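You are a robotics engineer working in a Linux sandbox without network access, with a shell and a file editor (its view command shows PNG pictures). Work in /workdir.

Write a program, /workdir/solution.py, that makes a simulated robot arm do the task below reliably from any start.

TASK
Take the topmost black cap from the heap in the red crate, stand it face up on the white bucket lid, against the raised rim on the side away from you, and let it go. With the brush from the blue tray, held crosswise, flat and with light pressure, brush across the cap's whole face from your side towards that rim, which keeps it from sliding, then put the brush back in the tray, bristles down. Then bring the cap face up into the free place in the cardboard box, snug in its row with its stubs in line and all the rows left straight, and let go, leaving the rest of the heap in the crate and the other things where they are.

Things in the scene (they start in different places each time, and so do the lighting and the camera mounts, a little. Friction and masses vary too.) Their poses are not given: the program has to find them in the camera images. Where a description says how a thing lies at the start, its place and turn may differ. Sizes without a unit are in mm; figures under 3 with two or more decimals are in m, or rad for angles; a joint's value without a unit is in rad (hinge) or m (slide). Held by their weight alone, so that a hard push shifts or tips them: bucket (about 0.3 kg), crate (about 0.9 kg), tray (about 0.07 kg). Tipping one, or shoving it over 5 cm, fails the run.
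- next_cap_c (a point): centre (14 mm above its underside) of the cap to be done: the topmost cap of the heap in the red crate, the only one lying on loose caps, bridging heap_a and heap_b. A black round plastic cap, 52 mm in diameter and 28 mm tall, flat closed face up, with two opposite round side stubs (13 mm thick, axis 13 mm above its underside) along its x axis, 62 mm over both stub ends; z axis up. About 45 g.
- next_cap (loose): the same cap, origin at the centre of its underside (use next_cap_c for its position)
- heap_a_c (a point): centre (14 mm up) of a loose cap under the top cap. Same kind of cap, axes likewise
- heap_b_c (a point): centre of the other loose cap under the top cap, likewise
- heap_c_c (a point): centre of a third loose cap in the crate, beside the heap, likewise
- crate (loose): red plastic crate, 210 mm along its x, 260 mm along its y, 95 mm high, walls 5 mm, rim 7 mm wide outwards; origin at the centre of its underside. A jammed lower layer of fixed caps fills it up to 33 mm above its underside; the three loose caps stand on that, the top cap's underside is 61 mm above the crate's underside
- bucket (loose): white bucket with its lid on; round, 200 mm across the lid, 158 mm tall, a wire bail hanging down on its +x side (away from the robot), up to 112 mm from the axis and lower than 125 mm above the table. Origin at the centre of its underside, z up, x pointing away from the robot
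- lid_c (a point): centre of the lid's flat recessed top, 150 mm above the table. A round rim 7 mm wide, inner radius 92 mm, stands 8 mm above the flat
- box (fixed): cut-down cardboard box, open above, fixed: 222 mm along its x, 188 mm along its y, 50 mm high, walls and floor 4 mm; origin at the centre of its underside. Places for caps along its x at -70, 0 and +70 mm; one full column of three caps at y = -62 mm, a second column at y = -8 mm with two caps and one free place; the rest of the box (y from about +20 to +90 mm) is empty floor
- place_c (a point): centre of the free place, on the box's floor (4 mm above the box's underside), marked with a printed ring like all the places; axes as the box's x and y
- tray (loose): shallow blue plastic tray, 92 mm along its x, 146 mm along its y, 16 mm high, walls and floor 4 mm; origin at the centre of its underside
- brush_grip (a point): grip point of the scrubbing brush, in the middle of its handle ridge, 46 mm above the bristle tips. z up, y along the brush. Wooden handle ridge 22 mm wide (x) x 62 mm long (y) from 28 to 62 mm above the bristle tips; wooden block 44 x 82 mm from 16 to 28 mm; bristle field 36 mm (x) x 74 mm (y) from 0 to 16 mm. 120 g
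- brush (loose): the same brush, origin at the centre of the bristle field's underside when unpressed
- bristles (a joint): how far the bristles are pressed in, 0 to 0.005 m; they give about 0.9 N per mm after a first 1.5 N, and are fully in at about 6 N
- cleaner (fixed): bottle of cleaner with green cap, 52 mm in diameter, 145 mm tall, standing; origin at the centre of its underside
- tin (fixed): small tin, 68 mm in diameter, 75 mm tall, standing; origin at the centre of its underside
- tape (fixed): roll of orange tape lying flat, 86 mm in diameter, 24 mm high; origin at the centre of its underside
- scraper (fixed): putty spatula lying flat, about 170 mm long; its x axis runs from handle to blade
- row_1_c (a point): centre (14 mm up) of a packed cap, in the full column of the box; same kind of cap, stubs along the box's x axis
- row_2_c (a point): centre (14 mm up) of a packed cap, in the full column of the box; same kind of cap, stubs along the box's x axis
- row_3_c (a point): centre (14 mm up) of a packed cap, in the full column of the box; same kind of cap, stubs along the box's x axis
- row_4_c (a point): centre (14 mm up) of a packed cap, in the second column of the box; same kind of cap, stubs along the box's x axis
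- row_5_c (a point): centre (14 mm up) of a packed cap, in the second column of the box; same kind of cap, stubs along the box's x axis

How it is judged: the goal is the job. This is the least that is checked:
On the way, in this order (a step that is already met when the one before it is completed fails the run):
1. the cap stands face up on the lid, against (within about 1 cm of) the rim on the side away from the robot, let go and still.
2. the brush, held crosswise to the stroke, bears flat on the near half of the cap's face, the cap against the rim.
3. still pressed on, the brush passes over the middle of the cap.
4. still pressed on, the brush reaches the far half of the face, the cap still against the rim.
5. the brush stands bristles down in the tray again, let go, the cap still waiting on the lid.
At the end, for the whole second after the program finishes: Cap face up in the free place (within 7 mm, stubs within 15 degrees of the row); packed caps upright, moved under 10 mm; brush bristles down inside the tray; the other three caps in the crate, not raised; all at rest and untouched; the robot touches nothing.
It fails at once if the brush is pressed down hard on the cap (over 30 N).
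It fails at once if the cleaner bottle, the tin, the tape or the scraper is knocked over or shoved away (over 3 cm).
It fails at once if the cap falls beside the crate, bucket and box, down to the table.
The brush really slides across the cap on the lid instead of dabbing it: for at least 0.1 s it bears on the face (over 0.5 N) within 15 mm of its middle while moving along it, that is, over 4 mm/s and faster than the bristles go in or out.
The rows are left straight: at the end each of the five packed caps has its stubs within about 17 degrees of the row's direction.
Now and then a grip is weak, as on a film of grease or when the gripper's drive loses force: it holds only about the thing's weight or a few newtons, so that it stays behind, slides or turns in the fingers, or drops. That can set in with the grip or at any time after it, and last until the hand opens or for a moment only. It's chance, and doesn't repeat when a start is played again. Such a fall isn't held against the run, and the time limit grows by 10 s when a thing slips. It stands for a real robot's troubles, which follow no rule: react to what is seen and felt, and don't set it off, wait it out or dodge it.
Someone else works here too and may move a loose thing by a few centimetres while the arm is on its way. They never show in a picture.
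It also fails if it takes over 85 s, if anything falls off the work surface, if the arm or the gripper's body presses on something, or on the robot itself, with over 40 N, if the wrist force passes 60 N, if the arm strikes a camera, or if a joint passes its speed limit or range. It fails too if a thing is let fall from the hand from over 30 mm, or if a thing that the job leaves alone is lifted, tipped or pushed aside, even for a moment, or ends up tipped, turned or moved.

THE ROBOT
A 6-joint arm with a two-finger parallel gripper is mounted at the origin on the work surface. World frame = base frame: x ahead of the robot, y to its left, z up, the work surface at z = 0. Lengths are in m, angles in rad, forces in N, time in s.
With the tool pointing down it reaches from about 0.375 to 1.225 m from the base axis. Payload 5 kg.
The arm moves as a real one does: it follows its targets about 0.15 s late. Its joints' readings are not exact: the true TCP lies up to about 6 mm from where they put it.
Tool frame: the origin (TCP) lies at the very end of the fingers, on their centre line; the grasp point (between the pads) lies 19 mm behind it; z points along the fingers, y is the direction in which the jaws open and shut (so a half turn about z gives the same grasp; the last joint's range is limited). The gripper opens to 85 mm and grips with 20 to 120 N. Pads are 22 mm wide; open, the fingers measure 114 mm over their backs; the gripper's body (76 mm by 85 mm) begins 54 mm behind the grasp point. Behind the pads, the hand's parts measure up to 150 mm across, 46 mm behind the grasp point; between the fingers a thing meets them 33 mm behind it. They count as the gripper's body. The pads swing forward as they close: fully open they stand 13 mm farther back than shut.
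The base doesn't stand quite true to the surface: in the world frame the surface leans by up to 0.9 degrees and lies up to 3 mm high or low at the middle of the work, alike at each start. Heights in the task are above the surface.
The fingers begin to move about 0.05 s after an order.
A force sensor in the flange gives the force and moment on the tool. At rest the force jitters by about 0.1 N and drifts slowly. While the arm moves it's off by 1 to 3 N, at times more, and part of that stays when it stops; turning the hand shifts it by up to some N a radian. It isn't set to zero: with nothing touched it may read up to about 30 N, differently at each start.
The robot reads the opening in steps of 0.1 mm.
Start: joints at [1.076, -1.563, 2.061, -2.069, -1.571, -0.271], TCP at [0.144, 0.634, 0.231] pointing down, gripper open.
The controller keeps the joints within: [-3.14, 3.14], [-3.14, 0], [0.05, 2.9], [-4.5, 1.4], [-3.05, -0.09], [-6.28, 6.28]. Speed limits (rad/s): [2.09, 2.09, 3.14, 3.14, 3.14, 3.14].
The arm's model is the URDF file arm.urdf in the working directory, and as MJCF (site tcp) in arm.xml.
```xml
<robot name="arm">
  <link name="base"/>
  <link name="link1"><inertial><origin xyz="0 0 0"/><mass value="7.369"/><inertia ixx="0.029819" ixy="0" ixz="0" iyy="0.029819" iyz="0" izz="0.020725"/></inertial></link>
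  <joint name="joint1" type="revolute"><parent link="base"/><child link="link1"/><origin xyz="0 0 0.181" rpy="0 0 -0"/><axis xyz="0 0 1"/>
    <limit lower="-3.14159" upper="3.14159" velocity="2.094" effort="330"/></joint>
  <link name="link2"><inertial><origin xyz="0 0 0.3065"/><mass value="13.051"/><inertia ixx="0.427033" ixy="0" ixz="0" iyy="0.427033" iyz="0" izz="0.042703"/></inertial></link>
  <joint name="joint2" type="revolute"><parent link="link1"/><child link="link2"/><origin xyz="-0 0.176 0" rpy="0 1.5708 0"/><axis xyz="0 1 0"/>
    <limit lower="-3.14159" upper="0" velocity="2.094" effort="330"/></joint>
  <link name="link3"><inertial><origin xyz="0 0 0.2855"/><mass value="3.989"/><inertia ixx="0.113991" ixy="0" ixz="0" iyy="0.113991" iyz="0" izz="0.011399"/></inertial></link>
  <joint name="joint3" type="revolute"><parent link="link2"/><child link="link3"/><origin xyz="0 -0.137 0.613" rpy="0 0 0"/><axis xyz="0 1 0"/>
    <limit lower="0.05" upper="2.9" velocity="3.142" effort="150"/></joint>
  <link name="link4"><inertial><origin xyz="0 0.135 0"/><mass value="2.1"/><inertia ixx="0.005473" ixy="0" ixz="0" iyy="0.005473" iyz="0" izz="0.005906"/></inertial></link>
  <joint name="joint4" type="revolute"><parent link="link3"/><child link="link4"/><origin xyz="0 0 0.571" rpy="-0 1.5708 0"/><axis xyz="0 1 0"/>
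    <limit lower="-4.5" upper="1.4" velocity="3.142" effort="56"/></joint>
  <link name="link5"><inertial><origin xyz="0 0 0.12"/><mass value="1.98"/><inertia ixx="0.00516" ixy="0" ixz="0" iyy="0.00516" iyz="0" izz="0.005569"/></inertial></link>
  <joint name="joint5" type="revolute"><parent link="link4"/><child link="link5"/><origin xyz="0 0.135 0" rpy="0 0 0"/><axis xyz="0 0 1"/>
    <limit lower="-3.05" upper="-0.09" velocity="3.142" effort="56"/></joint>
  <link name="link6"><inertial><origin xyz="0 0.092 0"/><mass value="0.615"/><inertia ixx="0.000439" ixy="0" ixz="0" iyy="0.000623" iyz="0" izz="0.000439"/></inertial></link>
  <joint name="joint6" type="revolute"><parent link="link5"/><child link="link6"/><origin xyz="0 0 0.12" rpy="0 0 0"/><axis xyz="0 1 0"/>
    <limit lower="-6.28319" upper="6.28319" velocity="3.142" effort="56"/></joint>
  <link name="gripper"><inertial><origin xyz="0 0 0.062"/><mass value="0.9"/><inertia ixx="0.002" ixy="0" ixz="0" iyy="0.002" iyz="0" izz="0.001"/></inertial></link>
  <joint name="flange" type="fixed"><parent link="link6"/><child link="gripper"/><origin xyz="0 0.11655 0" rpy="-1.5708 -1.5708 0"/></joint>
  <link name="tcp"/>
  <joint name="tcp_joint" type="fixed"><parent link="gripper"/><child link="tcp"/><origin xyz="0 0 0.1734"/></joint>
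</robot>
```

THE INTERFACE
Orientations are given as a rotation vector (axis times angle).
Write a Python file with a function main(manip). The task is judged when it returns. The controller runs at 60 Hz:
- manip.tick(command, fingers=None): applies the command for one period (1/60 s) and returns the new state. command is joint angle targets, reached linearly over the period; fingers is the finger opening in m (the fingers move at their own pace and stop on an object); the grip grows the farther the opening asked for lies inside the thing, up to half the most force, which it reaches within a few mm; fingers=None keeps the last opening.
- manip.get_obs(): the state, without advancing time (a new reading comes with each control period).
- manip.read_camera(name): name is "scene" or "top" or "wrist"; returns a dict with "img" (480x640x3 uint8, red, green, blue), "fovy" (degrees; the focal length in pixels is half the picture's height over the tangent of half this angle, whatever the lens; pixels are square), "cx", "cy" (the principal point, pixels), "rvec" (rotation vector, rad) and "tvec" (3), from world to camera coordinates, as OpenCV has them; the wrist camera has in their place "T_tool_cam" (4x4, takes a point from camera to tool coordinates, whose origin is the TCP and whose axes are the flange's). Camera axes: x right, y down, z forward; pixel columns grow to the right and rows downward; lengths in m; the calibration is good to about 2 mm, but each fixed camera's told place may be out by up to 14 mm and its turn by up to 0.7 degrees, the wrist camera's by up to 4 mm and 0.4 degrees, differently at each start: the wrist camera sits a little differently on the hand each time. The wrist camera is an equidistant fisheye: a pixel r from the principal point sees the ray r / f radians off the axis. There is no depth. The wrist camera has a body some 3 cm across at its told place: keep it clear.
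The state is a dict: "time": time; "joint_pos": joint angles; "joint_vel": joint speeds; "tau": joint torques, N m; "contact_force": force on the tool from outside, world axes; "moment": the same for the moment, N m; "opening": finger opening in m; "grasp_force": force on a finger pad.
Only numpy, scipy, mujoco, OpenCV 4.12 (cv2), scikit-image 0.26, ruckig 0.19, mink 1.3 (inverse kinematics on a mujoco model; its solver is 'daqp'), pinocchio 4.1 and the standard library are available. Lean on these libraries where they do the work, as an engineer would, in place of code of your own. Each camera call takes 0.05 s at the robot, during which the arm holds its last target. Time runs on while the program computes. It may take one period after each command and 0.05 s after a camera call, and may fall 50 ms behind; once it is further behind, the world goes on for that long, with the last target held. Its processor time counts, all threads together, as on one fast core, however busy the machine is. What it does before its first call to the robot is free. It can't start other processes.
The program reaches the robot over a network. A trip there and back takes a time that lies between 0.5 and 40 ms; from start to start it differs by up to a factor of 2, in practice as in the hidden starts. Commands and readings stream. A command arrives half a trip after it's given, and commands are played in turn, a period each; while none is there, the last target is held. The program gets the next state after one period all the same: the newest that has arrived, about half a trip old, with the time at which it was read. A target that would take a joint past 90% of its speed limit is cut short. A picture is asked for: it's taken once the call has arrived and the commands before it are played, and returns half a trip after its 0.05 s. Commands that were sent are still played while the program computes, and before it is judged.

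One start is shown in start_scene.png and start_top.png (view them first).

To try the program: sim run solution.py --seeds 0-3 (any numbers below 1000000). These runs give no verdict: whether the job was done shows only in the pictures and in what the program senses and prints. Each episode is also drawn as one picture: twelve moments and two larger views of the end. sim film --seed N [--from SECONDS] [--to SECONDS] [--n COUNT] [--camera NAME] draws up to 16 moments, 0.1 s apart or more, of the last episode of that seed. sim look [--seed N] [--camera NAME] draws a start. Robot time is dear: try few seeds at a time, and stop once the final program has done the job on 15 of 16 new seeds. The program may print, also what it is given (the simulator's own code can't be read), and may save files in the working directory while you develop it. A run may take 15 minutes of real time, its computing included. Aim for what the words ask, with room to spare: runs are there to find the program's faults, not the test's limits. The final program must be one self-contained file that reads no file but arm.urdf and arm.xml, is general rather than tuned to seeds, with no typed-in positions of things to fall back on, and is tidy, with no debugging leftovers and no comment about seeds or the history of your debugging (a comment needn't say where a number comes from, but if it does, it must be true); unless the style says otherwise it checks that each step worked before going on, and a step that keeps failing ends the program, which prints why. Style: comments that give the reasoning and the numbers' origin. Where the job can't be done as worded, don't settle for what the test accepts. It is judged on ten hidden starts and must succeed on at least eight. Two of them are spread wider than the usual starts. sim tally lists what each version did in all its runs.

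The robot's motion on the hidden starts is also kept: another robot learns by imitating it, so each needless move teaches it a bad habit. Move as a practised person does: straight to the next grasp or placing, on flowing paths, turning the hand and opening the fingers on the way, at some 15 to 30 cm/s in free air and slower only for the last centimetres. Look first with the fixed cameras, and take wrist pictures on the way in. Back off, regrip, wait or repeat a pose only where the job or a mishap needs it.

View /workdir/start_scene.png

View /workdir/start_top.png

```bash
cd /workdir; ls -la; cat arm.xml; sim --help; nproc; free -g; python3 -V
```

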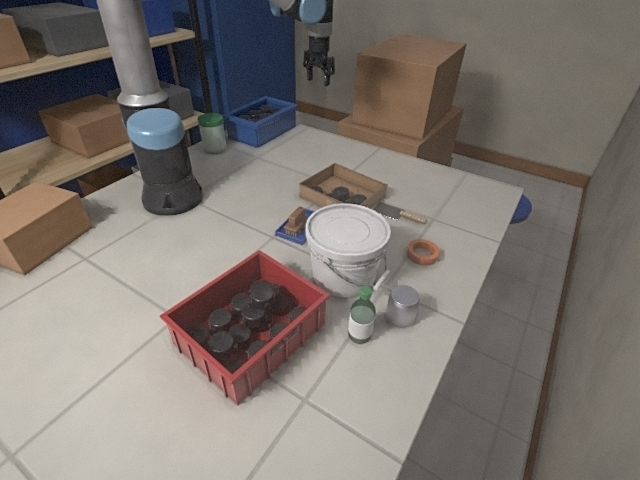

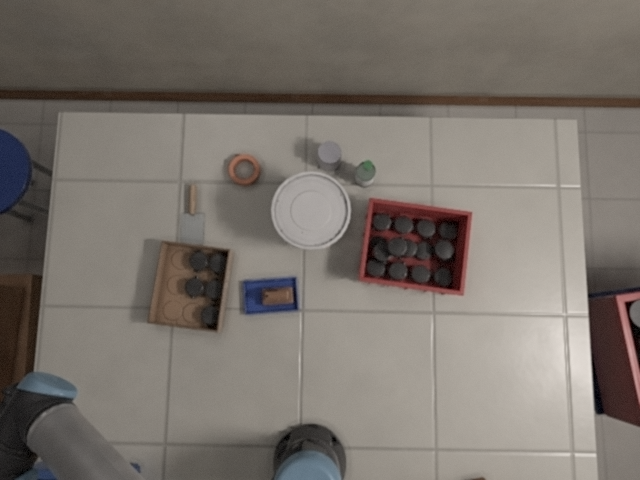

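```text
total 772
drwxr-xr-x  3 agent agent   4096 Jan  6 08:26 .
drwxr-xr-x 23 root  root    4096 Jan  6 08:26 ..
-rw-r--r--  1 agent agent   2861 Jan  1  1970 arm.urdf
-rw-r--r--  1 agent agent   1916 Jan  1  1970 arm.xml
drwxr-xr-x  2 agent agent   4096 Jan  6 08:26 pics
-rw-r--r--  1 agent agent 416225 Jan  1  1970 start_scene.png
-rw-r--r--  1 agent agent 350870 Jan  1  1970 start_top.png
<mujoco model="arm">
  <compiler angle="radian" eulerseq="XYZ"/>
  <worldbody>
    <body name="link1" pos="0 0 0.181" euler="0 0 -0">
      <joint name="joint1" axis="0 0 1" range="-3.14159 3.14159" armature="7.38"/>
      <inertial pos="0 0 0" mass="7.369" fullinertia="0.029819 0.029819 0.020725 0 0 0"/>
      <body name="link2" pos="-0 0.176 0" euler="0 1.5708 0">
        <joint name="joint2" axis="0 1 0" range="-3.14159 0" armature="7.38"/>
        <inertial pos="0 0 0.3065" mass="13.051" fullinertia="0.427033 0.427033 0.042703 0 0 0"/>
        <body name="link3" pos="0 -0.137 0.613" euler="0 0 0">
          <joint name="joint3" axis="0 1 0" range="0.05 2.9" armature="2.77"/>
          <inertial pos="0 0 0.2855" mass="3.989" fullinertia="0.113991 0.113991 0.011399 0 0 0"/>
          <body name="link4" pos="0 0 0.571" euler="-0 1.5708 0">
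            <joint name="joint4" axis="0 1 0" range="-4.5 1.4" armature="0.847"/>
            <inertial pos="0 0.135 0" mass="2.1" fullinertia="0.005473 0.005473 0.005906 0 0 0"/>
            <body name="link5" pos="0 0.135 0" euler="0 0 0">
              <joint name="joint5" axis="0 0 1" range="-3.05 -0.09" armature="0.839"/>
              <inertial pos="0 0 0.12" mass="1.98" fullinertia="0.00516 0.00516 0.005569 0 0 0"/>
              <body name="link6" pos="0 0 0.12" euler="0 0 0">
                <joint name="joint6" axis="0 1 0" range="-6.28319 6.28319" armature="0.833"/>
                <inertial pos="0 0.092 0" mass="0.615" fullinertia="0.000439 0.000623 0.000439 0 0 0"/>
                <body name="gripper" pos="0 0.11655 0" euler="-1.5708 -1.5708 0">
                  <inertial pos="0 0 0.062" mass="0.9" diaginertia="0.002 0.002 0.001"/>
                  <site name="tcp" pos="0 0 0.1734"/>
                </body>
              </body>
            </body>
          </body>
        </body>
      </body>
    </body>
  </worldbody>
</mujoco>usage: sim [-h] {run,look,film,tally} ...

positional arguments:
  {run,look,film,tally}

options:
  -h, --help            show this help message and exit
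4
               total        used        free      shared  buff/cache   available
Mem:               7           0           6           0           0           7
Swap:              0           0           0
Python 3.13.15
```

```bash
cd /workdir; sim run --help; sim look --help; sim film --help; sim tally --help; ls pics; pip list 2>/dev/null
```

```text
usage: sim run [-h] [--seeds SEEDS] [--film] program

positional arguments:
  program

options:
  -h, --help     show this help message and exit
  --seeds SEEDS
  --film
usage: sim look [-h] [--seed SEED] [--camera CAMERA]

options:
  -h, --help       show this help message and exit
  --seed SEED
  --camera CAMERA
usage: sim film [-h] [--seed SEED] [--from START] [--to STOP] [--n N]
                [--camera CAMERA]

options:
  -h, --help       show this help message and exit
  --seed SEED
  --from START
  --to STOP
  --n N
  --camera CAMERA
usage: sim tally [-h] [program]

positional arguments:
  program

options:
  -h, --help  show this help message and exit
```

```bash
cd /workdir; time sim look --seed 1; sim look --seed 1 --camera wrist; sim look --seed 2 --camera top; ls -la pics
```

```text
picture: /workdir/pics/look_1.png
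picture: /workdir/pics/look_2.png
picture: /workdir/pics/look_3.png
total 1228
drwxr-xr-x 2 agent agent   4096 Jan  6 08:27 .
drwxr-xr-x 3 agent agent   4096 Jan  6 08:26 ..
-rw-r--r-- 1 agent agent 425241 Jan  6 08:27 look_1.png
-rw-r--r-- 1 agent agent 459132 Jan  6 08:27 look_2.png
-rw-r--r-- 1 agent agent 358939 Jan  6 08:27 look_3.png

real	0m8.178s
user	0m0.030s
sys	0m0.009s
```

View /workdir/pics/look_1.png

View /workdir/pics/look_2.png

View /workdir/pics/look_3.png

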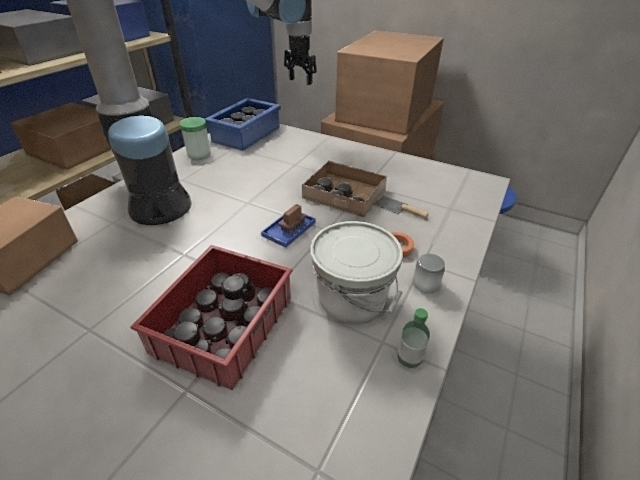

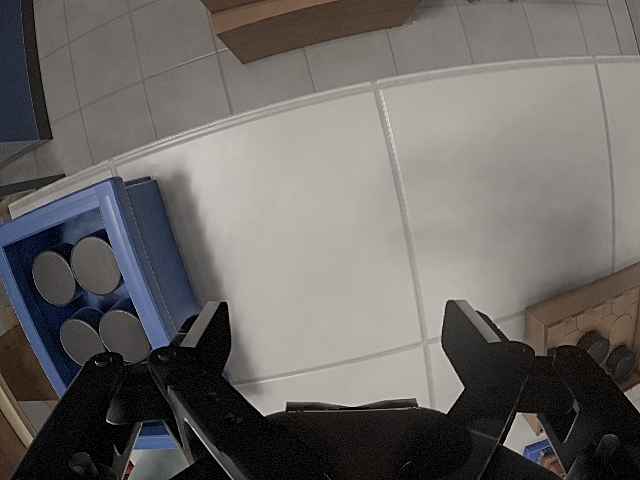

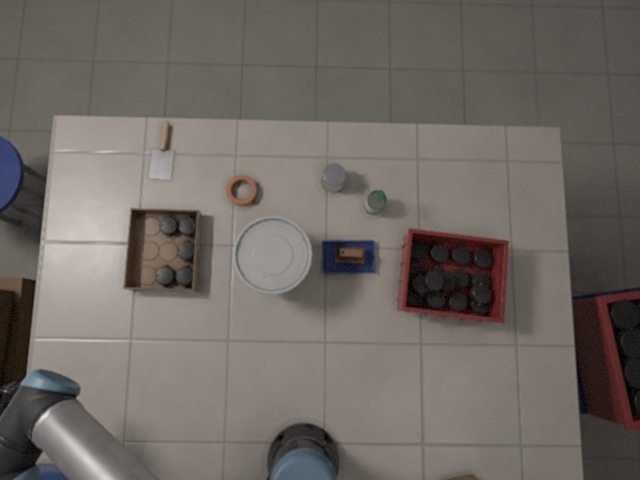

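```bash
cd /workdir; mkdir -p dev data; cat > dev/grab.py <<'E'
import pickle, time, os, numpy as np
def main(manip):
    d={'obs':manip.get_obs()}
    for n in ('top','scene','wrist'):
        d[n]=manip.read_camera(n)
    d['top2']=manip.read_camera('top')
    k=len([f for f in os.listdir('/workdir/data') if f.startswith('start')])
    name='/workdir/data/start_%d.pkl'%time.time_ns()
    pickle.dump(d,open(name,'wb'))
    print(name, d['obs'])
    for n in ('top','scene','wrist'): print(n,{k:v for k,v in d[n].items() if k!='img'})
E
time sim run dev/grab.py --seeds 0-11 > dev/grab.log; head -60 dev/grab.log; ls data
```

```text
seed 0: ran (1.6 s)
  peaks (forces smoothed over 0.04 s; joint_speed as a share of its limit): {'wrist_N': 0.03, 'joint_speed': 0.0}
  printed:
    /workdir/data/start_1799224087131216279.pkl {'time': 0.0, 'joint_pos': array([ 1.07598196, -1.56330985,  2.06123412, -2.06879301, -1.57080083,
           -0.27104673]), 'joint_vel': array([ 8.85495228e-04, -4.09807393e-04, -6.81959917e-04, -1.47937692e-03,
           -9.47736367e-05, -1.98296113e-04]), 'tau': array([-2.89901305e-01, -4.18188191e+01, -4.14651149e+01, -4.12490074e+00,
           -1.81876717e-02,  2.79227426e-03]), 'contact_force': array([  6.59251929,  12.58837999, -21.08027674]), 'moment': array([ 0.3315874 , -0.40023377, -0.13482929]), 'grasp_force': 0.0, 'opening': 0.085386}
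    top {'fovy': 48.420816786816935, 'cx': 315.7055786083819, 'cy': 237.20587197171017, 'rvec': array([ 2.12450556, -2.15194606,  0.17685543]), 'tvec': array([-0.01661014,  0.59846793,  1.39716569])}
    scene {'fovy': 63.77019752062181, 'cx': 316.24427356314993, 'cy': 237.7552079558, 'rvec': array([ 2.22906068,  0.58852529, -0.27394215]), 'tvec': array([-0.49077471, -0.10615802,  1.24905113])}
    wrist {'fovy': 65.70646984690485, 'cx': 316.7858112137004, 'cy': 242.10480901570506, 'T_tool_cam': array([[-8.39662256e-04, -9.65270142e-01, -2.61252460e-01,
             6.61512931e-02],
           [ 9.99998768e-01, -4.63994819e-04, -1.49962560e-03,
            -1.03092020e-02],
           [ 1.32632403e-03, -2.61253397e-01,  9.65269342e-01,
            -1.42015263e-01],
           [ 0.00000000e+00,  0.00000000e+00,  0.00000000e+00,
             1.00000000e+00]])}
seed 1: ran (1.57 s)
  peaks (forces smoothed over 0.04 s; joint_speed as a share of its limit): {'wrist_N': 0.03, 'joint_speed': 0.0}
  printed:
    /workdir/data/start_1799224085398274627.pkl {'time': 0.0, 'joint_pos': array([ 1.07600378, -1.56328986,  2.06120369, -2.06881472, -1.57079467,
           -0.27098903]), 'joint_vel': array([-0.0001141 ,  0.00029483, -0.00046876, -0.00093794,  0.00268677,
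            0.00106296]), 'tau': array([-2.88353153e-01, -4.18281807e+01, -4.14615815e+01, -4.12384052e+00,
           -1.02986340e-02,  6.58482307e-03]), 'contact_force': array([  1.85184154, -12.05965007,  -5.43742038]), 'moment': array([-0.13565415,  0.03960251, -0.12719125]), 'grasp_force': 0.0, 'opening': 0.085386}
    top {'fovy': 48.420816786816935, 'cx': 315.7055786083819, 'cy': 237.20587197171017, 'rvec': array([ 2.1077207 , -2.15119684,  0.17345672]), 'tvec': array([0.01487989, 0.58426815, 1.41188027])}
    scene {'fovy': 63.77019752062181, 'cx': 316.24427356314993, 'cy': 237.7552079558, 'rvec': array([ 2.18709197,  0.57457252, -0.269229  ]), 'tvec': array([-0.50090798, -0.10251453,  1.23309625])}
    wrist {'fovy': 65.70646984690485, 'cx': 316.7858112137004, 'cy': 242.10480901570506, 'T_tool_cam': array([[-8.39662256e-04, -9.65270142e-01, -2.61252460e-01,
             6.61515135e-02],
           [ 9.99998768e-01, -4.63994819e-04, -1.49962560e-03,
            -1.03115473e-02],
           [ 1.32632403e-03, -2.61253397e-01,  9.65269342e-01,
            -1.42013831e-01],
           [ 0.00000000e+00,  0.00000000e+00,  0.00000000e+00,
             1.00000000e+00]])}
seed 2: ran (1.59 s)
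  peaks (forces smoothed over 0.04 s; joint_speed as a share of its limit): {'wrist_N': 0.03, 'joint_speed': 0.0}
  printed:
    /workdir/data/start_1799224085492960431.pkl {'time': 0.0, 'joint_pos': array([ 1.07603314, -1.56328911,  2.06121772, -2.06879504, -1.5708184 ,
           -0.27097153]), 'joint_vel': array([-0.00029435, -0.00060766,  0.0016848 , -0.00035624,  0.00198637,
           -0.00126117]), 'tau': array([-2.89875659e-01, -4.18344738e+01, -4.14653939e+01, -4.12504306e+00,
           -1.75398758e-02, -5.20596998e-03]), 'contact_force': array([ -0.49364269,  -4.54714959, -18.10616669]), 'moment': array([ 0.12939683,  0.2575699 , -0.0675556 ]), 'grasp_force': 0.0, 'opening': 0.085386}
    top {'fovy': 48.420816786816935, 'cx': 315.7055786083819, 'cy': 237.20587197171017, 'rvec': array([ 2.15845985, -2.12600351,  0.20512316]), 'tvec': array([-0.0301662 ,  0.60506859,  1.42238738])}
    scene {'fovy': 63.77019752062181, 'cx': 316.24427356314993, 'cy': 237.7552079558, 'rvec': array([ 2.23350819,  0.58969042, -0.29506418]), 'tvec': array([-0.4927763 , -0.12031475,  1.24014097])}
    wrist {'fovy': 65.70646984690485, 'cx': 316.7858112137004, 'cy': 242.10480901570506, 'T_tool_cam': array([[-8.39662256e-04, -9.65270142e-01, -2.61252460e-01,
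             6.61521620e-02],
           [ 9.99998768e-01, -4.63994819e-04, -1.49962560e-03,
            -1.03146653e-02],
           [ 1.32632403e-03, -2.61253397e-01,  9.65269342e-01,
            -1.42011994e-01],
           [ 0.00000000e+00,  0.00000000e+00,  0.00000000e+00,
             1.00000000e+00]])}
seed 3: ran (1.57 s)
  peaks (forces smoothed over 0.04 s; joint_speed as a share of its limit): {'wrist_N': 0.03, 'joint_speed': 0.0}
  printed:
    /workdir/data/start_1799224087112432759.pkl {'time': 0.0, 'joint_pos': array([ 1.07601198, -1.56329304,  2.06119594, -2.06879752, -1.57076531,
           -0.27100053]), 'joint_vel': array([-5.32403117e-04,  7.62248905e-04,  9.23781884e-04, -6.85011615e-05,
            8.24944935e-04, -9.21720466e-04]), 'tau': array([-2.95850895e-01, -4.18450467e+01, -4.14670023e+01, -4.11703363e+00,
           -1.41709844e-02, -1.08718948e-03]), 'contact_force': array([5.95965613, 0.0267054 , 0.65552357]), 'moment': array([ 0.00161928, -0.07812761, -0.04113941]), 'grasp_force': 0.0, 'opening': 0.085386}
    top {'fovy': 48.420816786816935, 'cx': 315.7055786083819, 'cy': 237.20587197171017, 'rvec': array([ 2.17344197, -2.12278191,  0.15085919]), 'tvec': array([-0.01851682,  0.57508594,  1.43716012])}
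    scene {'fovy': 63.77019752062181, 'cx': 316.24427356314993, 'cy': 237.7552079558, 'rvec': array([ 2.23127341,  0.60309411, -0.28404824]), 'tvec': array([-0.4898496 , -0.13695917,  1.24890586])}
start_1799224085398274627.pkl
start_1799224085492960431.pkl
start_1799224087112432759.pkl
start_1799224087131216279.pkl
start_1799224096629253041.pkl
start_1799224097254211730.pkl
start_1799224099610846437.pkl
start_1799224100138711659.pkl
start_1799224104789590714.pkl
start_1799224104843118113.pkl
start_1799224107792133058.pkl
start_1799224108394232233.pkl

real	0m35.696s
user	0m0.030s
sys	0m0.011s
```

```bash
cd /workdir; python3 - <<'E'
import re,os,pickle,cv2,numpy as np
t=open('dev/grab.log').read()
for s,n in re.findall(r'seed (\d+):.*?(/workdir/data/start_\d+.pkl)',t,re.S):
    os.rename(n,f'data/s{s}.pkl')
D=[pickle.load(open(f'data/s{i}.pkl','rb')) for i in range(12)]
for c in('top','scene'):
    ims=[d[c]['img'][...,::-1] for d in D]
    if c=='top': ims=[i[70:400,30:610] for i in ims]
    else: ims=[i[100:430,40:620] for i in ims]
    cv2.imwrite(f'pics/all_{c}.png',np.vstack([np.hstack(ims[r*3:r*3+3]) for r in range(4)]))
for d in D:
    R=cv2.Rodrigues(d['top']['rvec'])[0]; R2=cv2.Rodrigues(d['scene']['rvec'])[0]
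    print(-R.T@d['top']['tvec'],-R2.T@d['scene']['tvec'],d['wrist']['T_tool_cam'][:3,3], np.std(d['top']['img'].astype(float)-d['top2']['img']))
E
```

View /workdir/pics/all_top.png

View /workdir/pics/all_scene.png

```text
[ 0.36491173 -0.01852325  1.47546876] [ 0.93006346 -0.63158189  0.74050277] [ 0.06615129 -0.0103092  -0.14201526] 2.0662305921475435
[ 0.33759044 -0.00491051  1.49030371] [ 0.93607175 -0.65072219  0.69446002] [ 0.06615151 -0.01031155 -0.14201383] 2.153756595160126
[0.35610881 0.00823846 1.50443428] [ 0.94668947 -0.61900969  0.7182338 ] [ 0.06615216 -0.01031467 -0.14201199] 2.5161675708176614
[ 0.36820338 -0.00806285  1.50361471] [ 0.94852631 -0.63264112  0.72009677] [ 0.06615224 -0.01031079 -0.1420144 ] 2.3533308794372836
[ 0.34028652 -0.01917506  1.49020126] [ 0.94527745 -0.60997415  0.72657223] [ 0.06615103 -0.01031153 -0.14201378] 2.247056057587728
[0.35164348 0.00430768 1.4801315 ] [ 0.94011929 -0.63875372  0.723004  ] [ 0.06615221 -0.01031316 -0.14201293] 2.4129157780267527
[ 0.37531581 -0.01968201  1.48816952] [ 0.93356293 -0.63065487  0.73188684] [ 0.06615184 -0.01031121 -0.14201409] 2.3148183264210096
[ 0.33230124 -0.01858467  1.47643814] [ 0.92193624 -0.64221853  0.69649206] [ 0.06615212 -0.01031308 -0.14201297] 2.1974159534309425
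[ 0.37353367 -0.00287107  1.49269116] [ 0.96773344 -0.6276404   0.69558101] [ 0.06615306 -0.0103149  -0.14201197] 2.584006850411006
[ 0.35722083 -0.00374031  1.49883282] [ 0.93254798 -0.62025202  0.70939626] [ 0.06614869 -0.01031331 -0.14201238] 2.290408185436659
[ 0.37922069 -0.02199437  1.50201904] [ 0.93301722 -0.61944655  0.72244872] [ 0.06615064 -0.01031051 -0.14201436] 2.387059127088721
[ 0.34441707 -0.01580729  1.50411254] [ 0.92322916 -0.61304983  0.71944949] [ 0.06615203 -0.010316   -0.14201116] 2.2827498315880086
```

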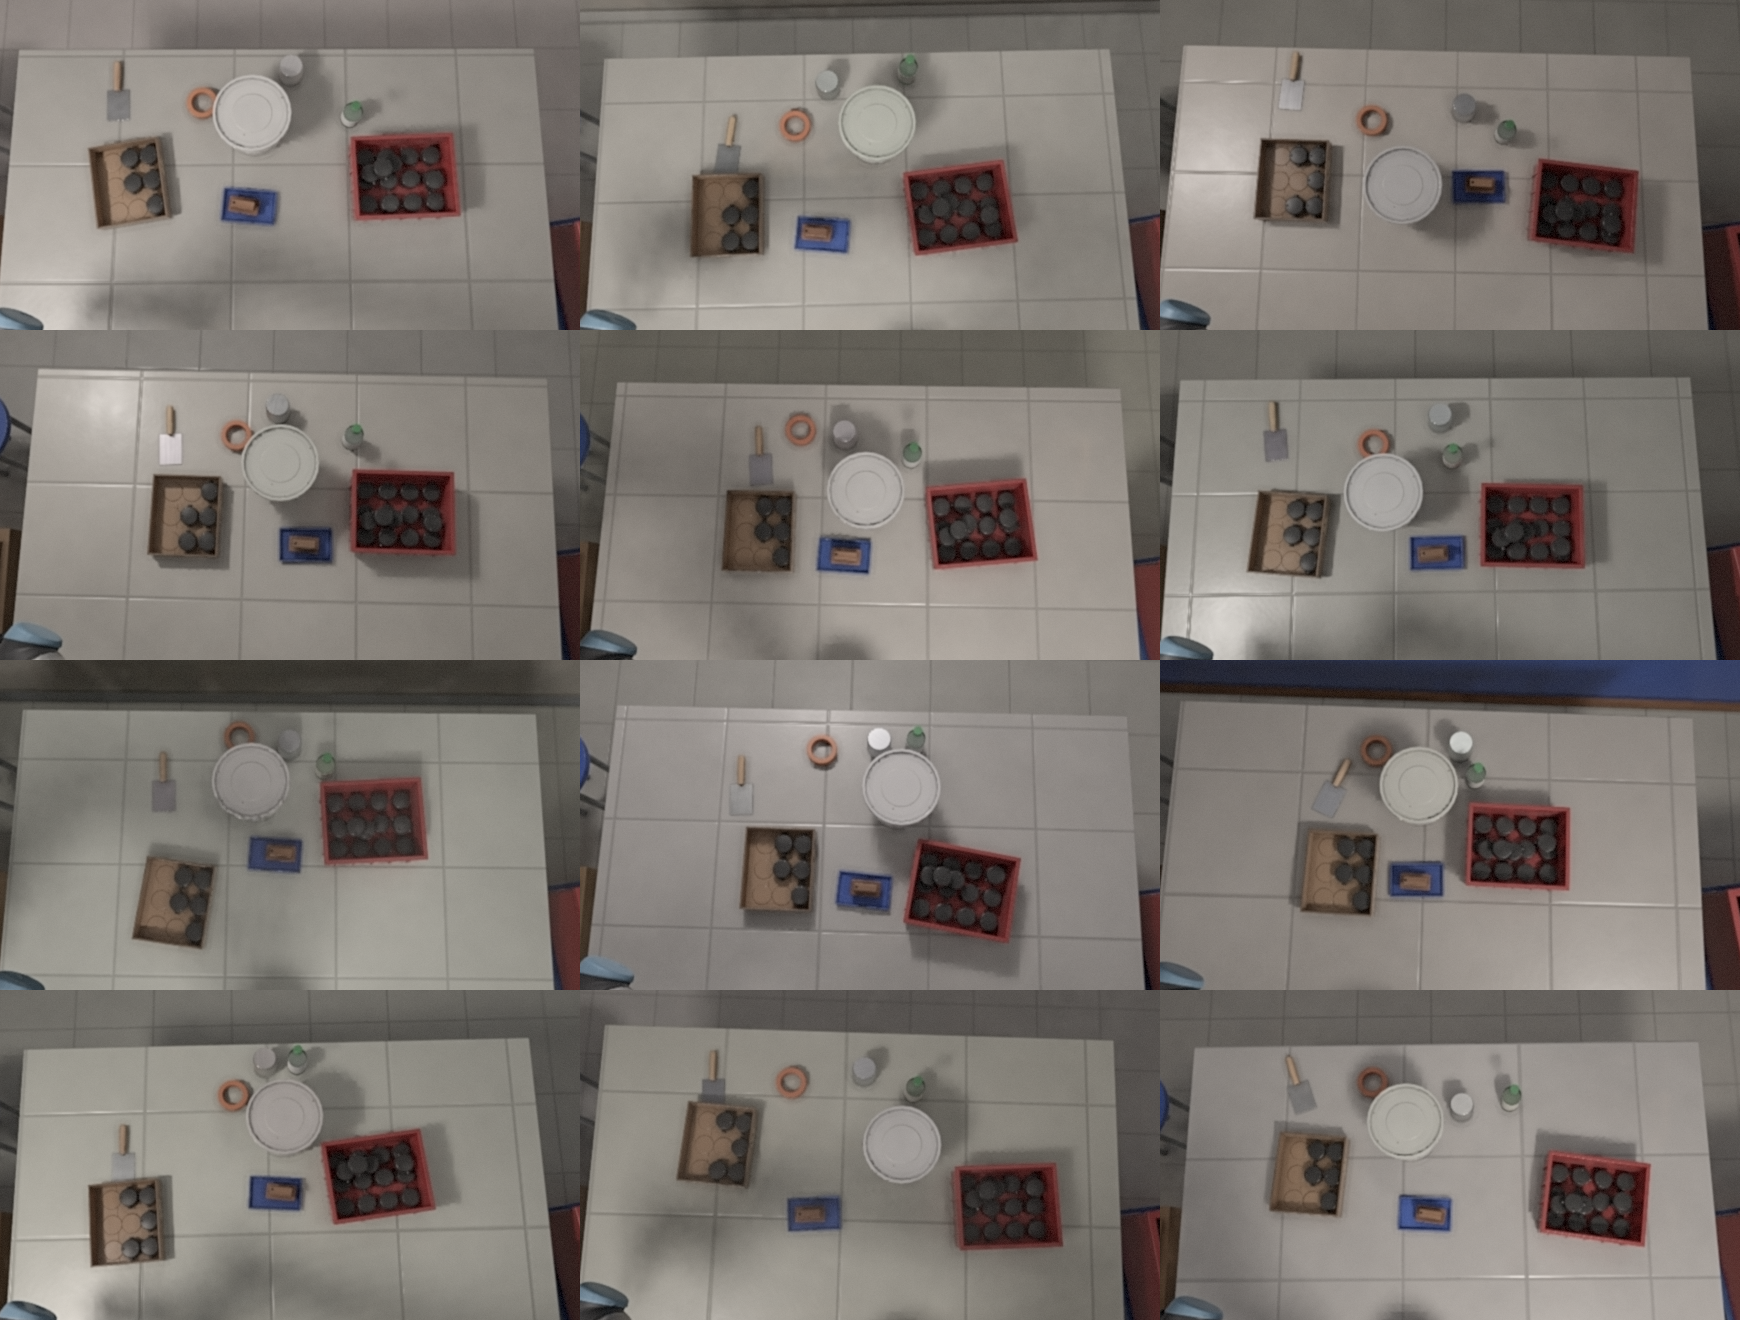

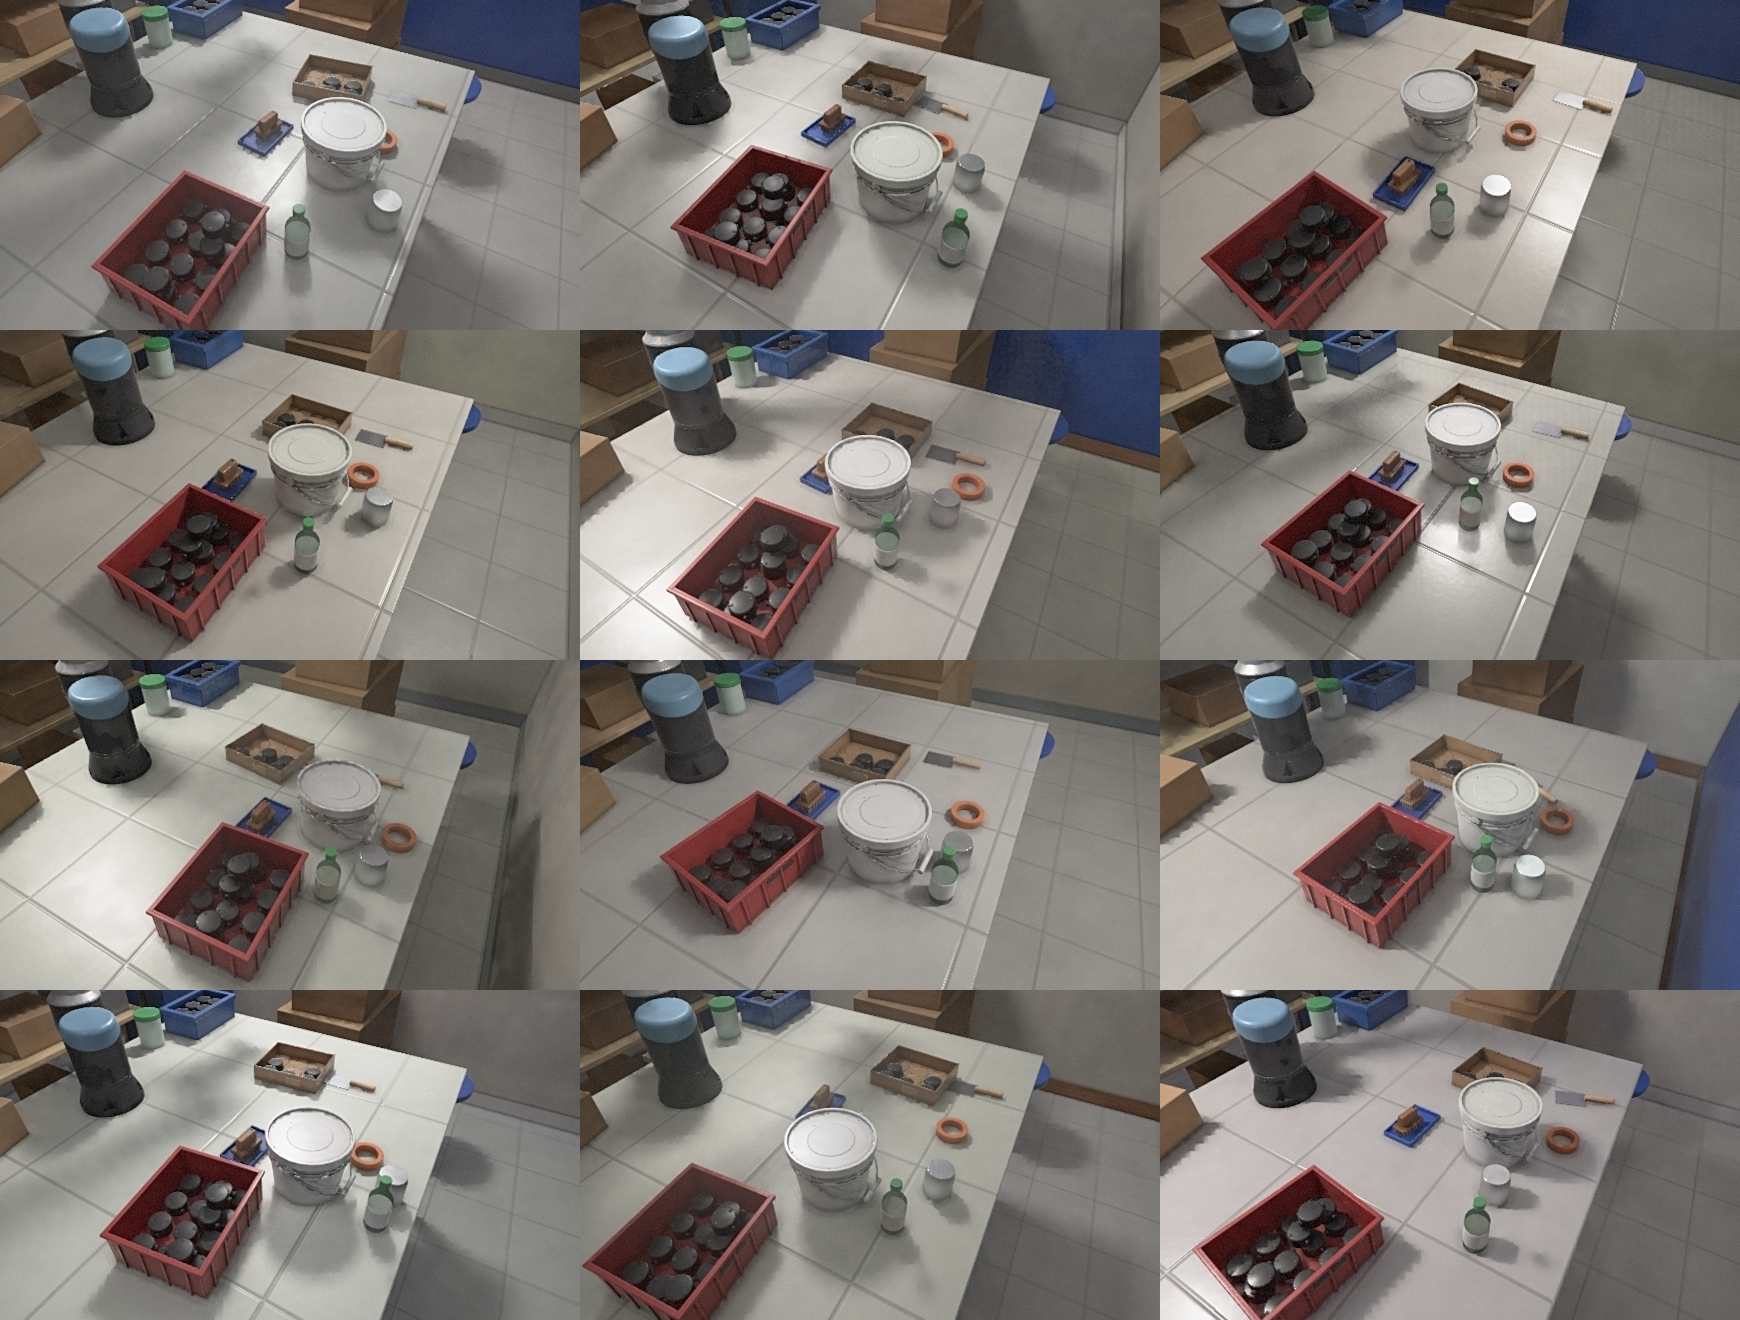

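```bash
cd /workdir; python3 - <<'E'
import re,os,pickle,cv2,numpy as np
D=[pickle.load(open(f'data/s{i}.pkl','rb')) for i in range(12)]
def rect(c,ctr,z,half,res):
    R=cv2.Rodrigues(c['rvec'])[0]; f=240/np.tan(np.radians(c['fovy']/2))
    g=np.arange(-half,half,res); Y,X=np.meshgrid(ctr[1]-g,ctr[0]-g)
    P=np.stack([X,Y,np.full_like(X,z)],-1)@R.T+c['tvec']
    return cv2.remap(c['img'],(f*P[...,0]/P[...,2]+c['cx']).astype('f'),(f*P[...,1]/P[...,2]+c['cy']).astype('f'),cv2.INTER_CUBIC)[...,::-1]
rows=[]
for c in ('top','scene'):
    rows.append(np.hstack([rect(D[i][c],(.55,-.31),.089,.22,.001) for i in (0,3,5,6)]))
im=np.vstack(rows); im=(255*(im/255.)**.6).astype('u1')
cv2.imwrite('pics/z.png',im)
w=[d['wrist']['img'][260:480,60:640,::-1] for d in D]
cv2.imwrite('pics/w.png',(255*(np.vstack([np.hstack(w[r*3:r*3+3]) for r in range(4)])/255.)**.6).astype('u1'))
E
```

View /workdir/pics/z.png

View /workdir/pics/w.png

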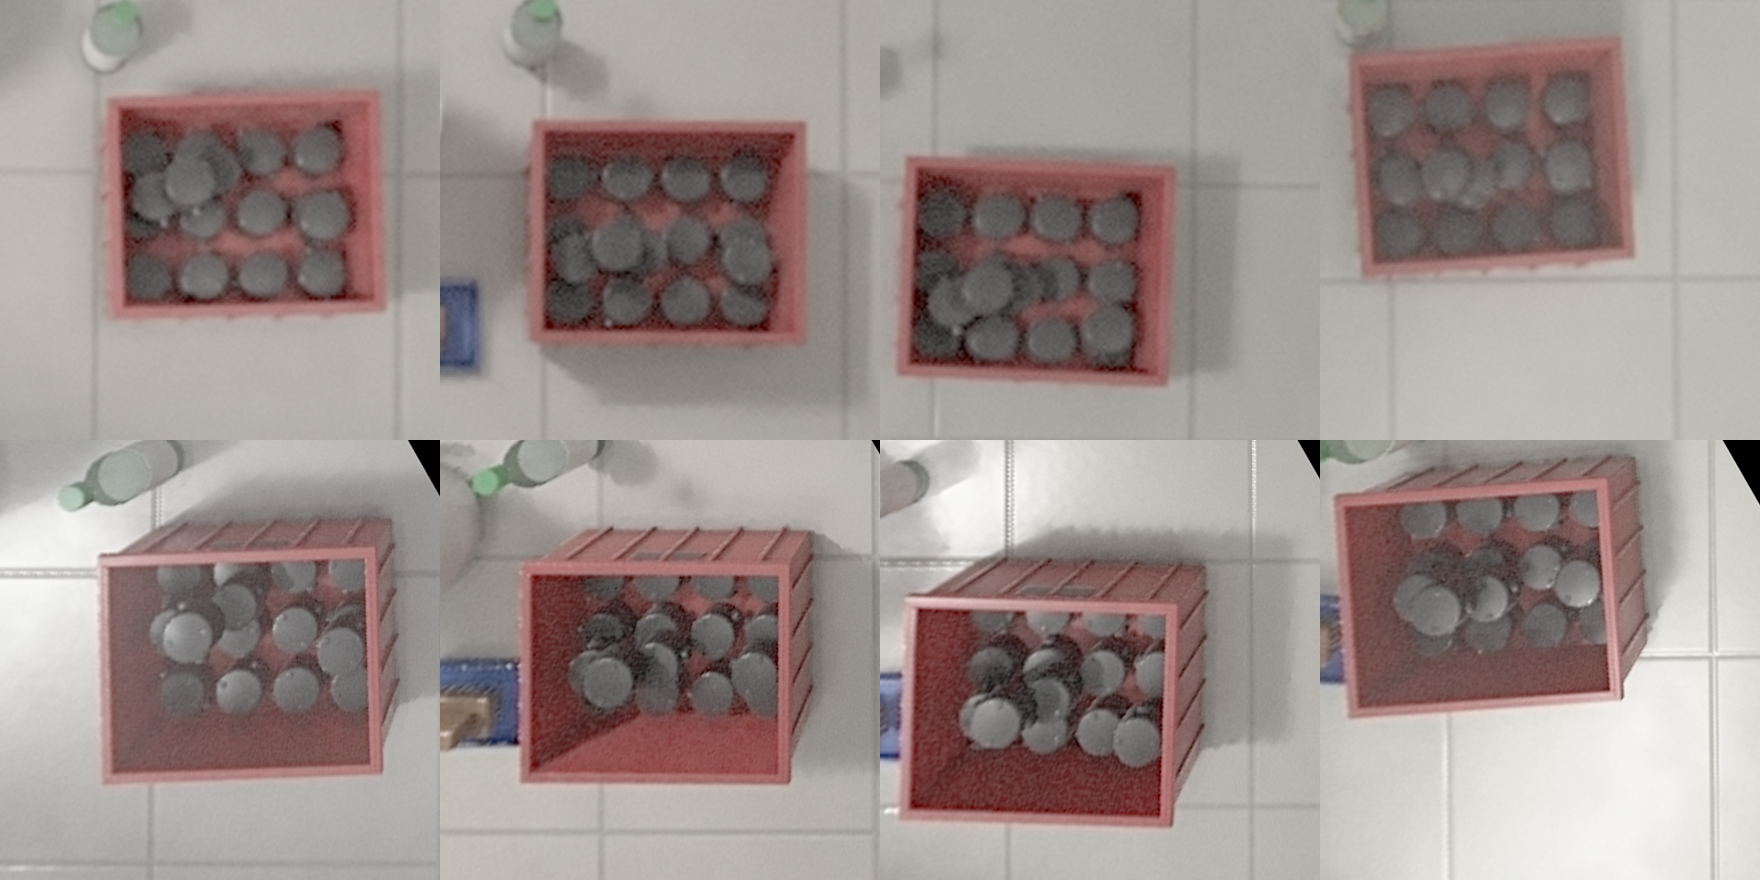

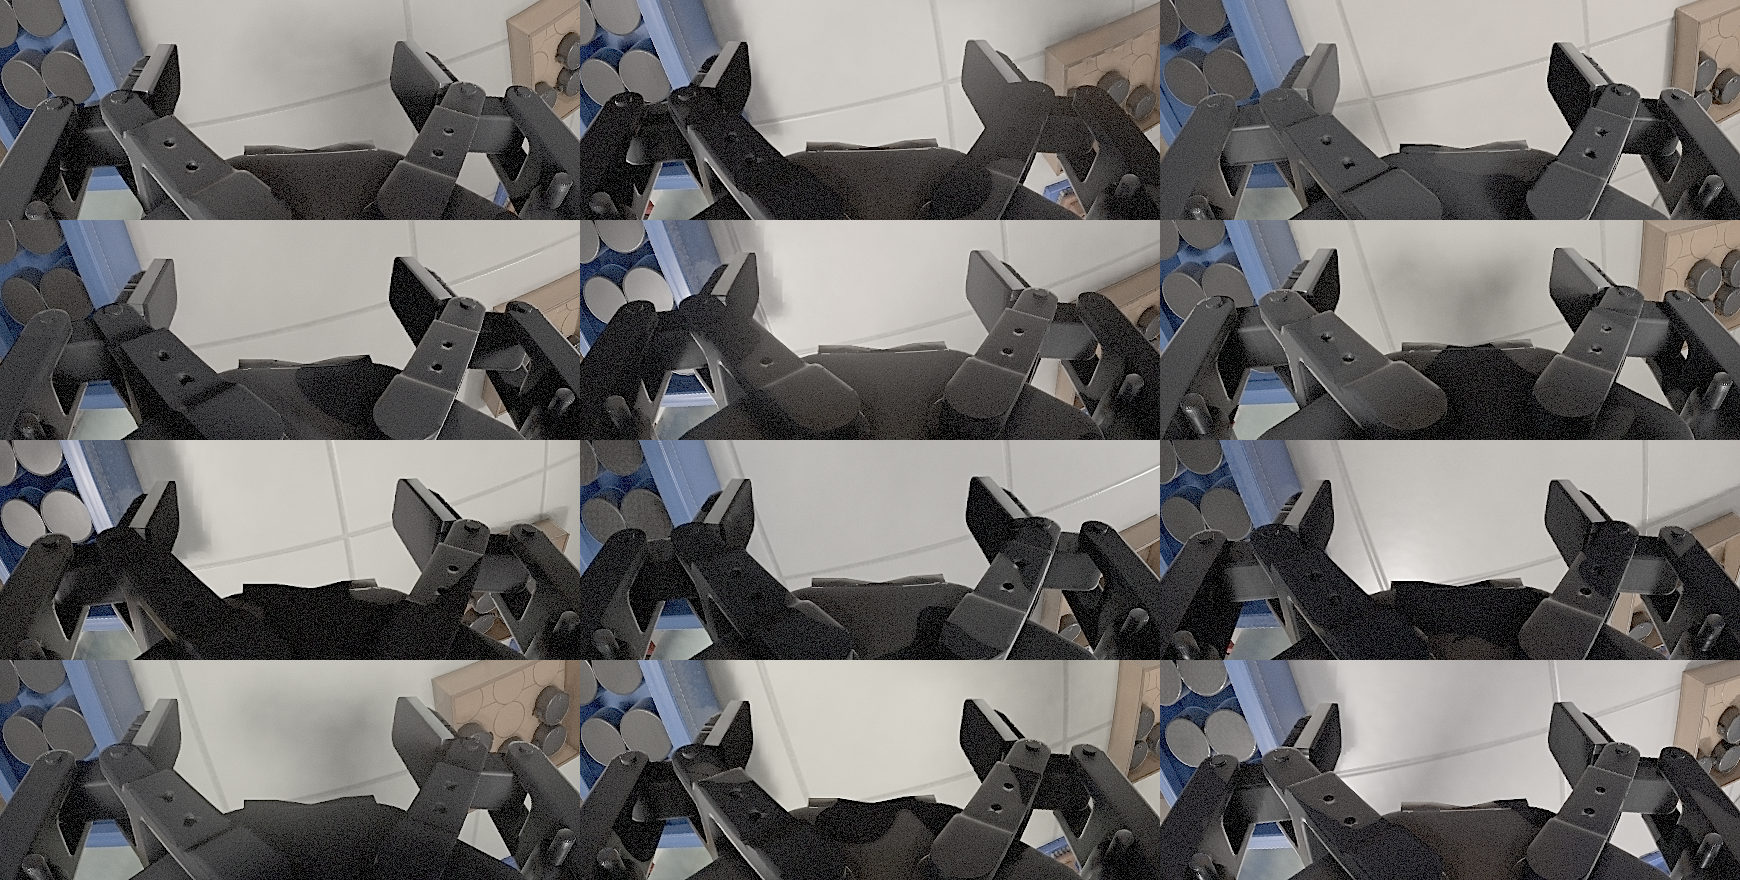

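```bash
cd /workdir; cat > dev/base.py <<'E'
import numpy as np, cv2, pinocchio as pin, ruckig
from scipy.spatial.transform import Rotation
cv2.setNumThreads(1)
DT=1/60
def rz(a):
    c,s=np.cos(a),np.sin(a); return np.array([[c,-s,0],[s,c,0],[0,0,1.]])
DOWN=np.diag([1.,-1,-1])
class Kin:
    def __init__(s):
        s.m=pin.buildModelFromUrdf('/workdir/arm.urdf'); s.d=s.m.createData(); s.f=s.m.getFrameId('tcp')
    def fk(s,q):
        pin.framesForwardKinematics(s.m,s.d,np.asarray(q,float)); return s.d.oMf[s.f].homogeneous.copy()
    def ik(s,pose,q):
        goal=pin.SE3(rz(pose[3])@DOWN,np.array(pose[:3])); q=q.copy()
        for _ in range(20):
            pin.framesForwardKinematics(s.m,s.d,q)
            e=pin.log6(s.d.oMf[s.f].actInv(goal)).vector
            if np.abs(e).max()<1e-6: break
            q+=np.linalg.solve(pin.computeFrameJacobian(s.m,s.d,q,s.f),e)
        return q
class View:
    def __init__(s,c,T=None):
        s.img=c['img']; s.f=240/np.tan(np.radians(c['fovy']/2)); s.c=np.array([c['cx'],c['cy']]); s.fish=T is not None
        if T is None: s.R=cv2.Rodrigues(c['rvec'])[0]; s.t=c['tvec']
        else: s.R=T[:3,:3].T; s.t=-s.R@T[:3,3]
        s.eye=-s.R.T@s.t
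    def project(s,P):
        p=P@s.R.T+s.t
        if not s.fish: return s.c+s.f*p[...,:2]/p[...,2:]
        r=np.hypot(p[...,0],p[...,1])+1e-9
        return s.c+p[...,:2]*(s.f*np.arctan2(r,p[...,2])/r)[...,None]
    def ray(s,uv):
        d=(np.asarray(uv,float)-s.c)/s.f
        if s.fish:
            r=np.linalg.norm(d)+1e-12; v=np.r_[d/r*np.sin(r),np.cos(r)]
        else: v=np.r_[d,1]
        return s.R.T@v
    def rect(s,ctr,z,half,res):
        g=np.arange(-half,half,res); Y,X=np.meshgrid(ctr[1]-g,ctr[0]-g)
        uv=s.project(np.stack([X,Y,np.full_like(X,z)],-1)).astype('f')
        return cv2.remap(s.img,uv,None,cv2.INTER_CUBIC)
def coarse(v):
    out={}
    for name,z,size in (('crate',.095,(.224,.274)),('box',.05,(.222,.188)),('tray',.016,(.092,.146))):
        res=.004; im=v.rect((.6,0),z,.64,res).astype('f')
        im=im/np.median(im[110:210,60:260].reshape(-1,3),0)
        hsv=cv2.cvtColor(im,cv2.COLOR_RGB2HSV); h,sat=hsv[...,0],hsv[...,1]
        m={'crate':((h<10)|(h>335))&(sat>.3),'box':(h>12)&(h<50)&(sat>.2),'tray':(h>200)&(h<260)&(sat>.3)}[name]
        m[:60]=0;m[235:]=0
        m=cv2.morphologyEx(m.astype('u1'),cv2.MORPH_CLOSE,np.ones((3,3)))
        best=None
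        for c in cv2.findContours(m,cv2.RETR_EXTERNAL,cv2.CHAIN_APPROX_SIMPLE)[0]:
            (u,w),(a,b),ang=cv2.minAreaRect(c)
            e=np.abs(np.sort([a*res,b*res])-np.sort(size)).sum()
            if best is None or e<best[0]: best=(e,.6+.64-w*res,.64-u*res,-np.radians((ang+45)%90-45))
        out[name]=np.array(best[1:]); 
    im=cv2.cvtColor(v.rect((.6,0),.158,.4,.003),cv2.COLOR_RGB2GRAY)
    c=cv2.HoughCircles(im,cv2.HOUGH_GRADIENT,1,50,param1=40,param2=15,minRadius=31,maxRadius=35)[0,0]
    out['lid']=np.array([1-c[1]*.003,.4-c[0]*.003,0])
    return out
E
cat > dev/survey.py <<'E'
import sys,pickle,time; sys.path.insert(0,'/workdir/dev')
from base import *
def main(manip):
    K=Kin(); o=manip.get_obs(); q=o['joint_pos'].copy(); T=K.fk(q)
    pose=np.r_[T[:3,3],np.arctan2(T[1,0],T[0,0])]; print(pose)
    log=[];pics=[]
    def pic(n,tag):
        a=manip.get_obs(); c=manip.read_camera(n); b=manip.get_obs(); pics.append((n,tag,c,a,b,len(log))); return c
    top=pic('top','start'); pic('scene','start'); pic('wrist','start')
    S=coarse(View(top)); print(S)
    def go(p,v=.3,f=None,shots=(),hold=20,tag=None):
        nonlocal q,pose
        p=np.array(p,float); n=int(max(np.linalg.norm(p[:3]-pose[:3])/v*1.6,abs(p[3]-pose[3])*1.2,.4)*60); p0=pose
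        for i in range(1,n+hold+1):
            u=min(i/n,1); pose=p0+(p-p0)*u**3*(10-15*u+6*u*u); q=K.ik(pose,q)
            log.append((pose,q,manip.tick(q,f)))
            if i in [int(s*n) for s in shots]: pic('wrist','move')
        if tag: pic('wrist',tag)
    y=np.pi/2
    c=S['crate']; cx,cy=c[0],c[1]+.04
    go([cx,cy,.27,y],tag='crate',shots=(.7,.85)); go([cx,cy,.18,y],tag='crate',f=.072,shots=(.5,)); go([cx,cy,.125,y],tag='crate');go([cx,cy,.125,y+1],tag='crate')
    go([cx,cy,.27,y],hold=0); l=S['lid']
    go([l[0]+.06,l[1],.27,y],tag='lid',shots=(.5,.7)); go([l[0]+.06,l[1],.20,y],tag='lid',f=.052);go([l[0]+.06,l[1],.19,y],v=.01);go([l[0]+.06,l[1],.27,y],hold=0,f=.022,tag='lid')
    t=S['tray']; go([t[0],t[1],.25,y],tag='tray',f=.05); go([t[0],t[1],.13,y],tag='tray');go([t[0],t[1],.25,y],hold=0)
    b=S['box']; go([b[0],b[1],.22,y],tag='box',shots=(.5,)); go([b[0],b[1],.12,y+.7],tag='box');go([b[0],b[1],.08,y+.7],tag='box')
    pickle.dump((log,pics,S),open('/workdir/data/survey_%d.pkl'%round(top['tvec'][2]*1e4),'wb')); print(round(top['tvec'][2]*1e4))
E
cd dev; python3 -c "
from base import *
import pickle
for i in range(12): print({k:v.round(3).tolist() for k,v in coarse(View(pickle.load(open(f'../data/s{i}.pkl','rb'))['top'])).items()})
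"
```

```text
{'crate': [0.566, -0.333, 0.028], 'box': [0.564, 0.402, 0.15], 'tray': [0.498, 0.078, -0.1], 'lid': [0.722, 0.057, 0.0]}
{'crate': [0.467, -0.239, 0.111], 'box': [0.464, 0.384, -0.0], 'tray': [0.407, 0.126, -0.1], 'lid': [0.689, -0.028, 0.0]}
{'crate': [0.502, -0.388, -0.107], 'box': [0.568, 0.402, -0.0], 'tray': [0.56, -0.112, -0.0], 'lid': [0.539, 0.09, 0.0]}
{'crate': [0.534, -0.314, -0.0], 'box': [0.52, 0.272, -0.0], 'tray': [0.448, -0.064, -0.0], 'lid': [0.65, 0.012, 0.0]}
{'crate': [0.514, -0.304, 0.1], 'box': [0.498, 0.29, -0.0], 'tray': [0.432, 0.058, -0.038], 'lid': [0.59, -0.0, 0.0]}
{'crate': [0.499, -0.245, -0.038], 'box': [0.493, 0.401, -0.111], 'tray': [0.436, 0.006, -0.0], 'lid': [0.581, 0.132, 0.0]}
{'crate': [0.612, -0.259, 0.071], 'box': [0.395, 0.265, -0.13], 'tray': [0.524, -0.0, -0.042], 'lid': [0.699, 0.062, 0.0]}
{'crate': [0.43, -0.253, -0.153], 'box': [0.472, 0.232, -0.0], 'tray': [0.425, 0.001, -0.074], 'lid': [0.683, -0.088, 0.0]}
{'crate': [0.543, -0.227, -0.029], 'box': [0.464, 0.244, -0.048], 'tray': [0.452, 0.04, -0.0], 'lid': [0.681, 0.035, 0.0]}
{'crate': [0.547, -0.254, 0.117], 'box': [0.449, 0.425, 0.083], 'tray': [0.517, 0.02, -0.067], 'lid': [0.701, -0.012, 0.0]}
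{'crate': [0.443, -0.397, 0.055], 'box': [0.597, 0.392, -0.091], 'tray': [0.413, 0.117, 0.059], 'lid': [0.59, -0.115, 0.0]}
{'crate': [0.464, -0.393, -0.15], 'box': [0.537, 0.379, -0.088], 'tray': [0.427, 0.058, -0.067], 'lid': [0.663, 0.102, 0.0]}
```

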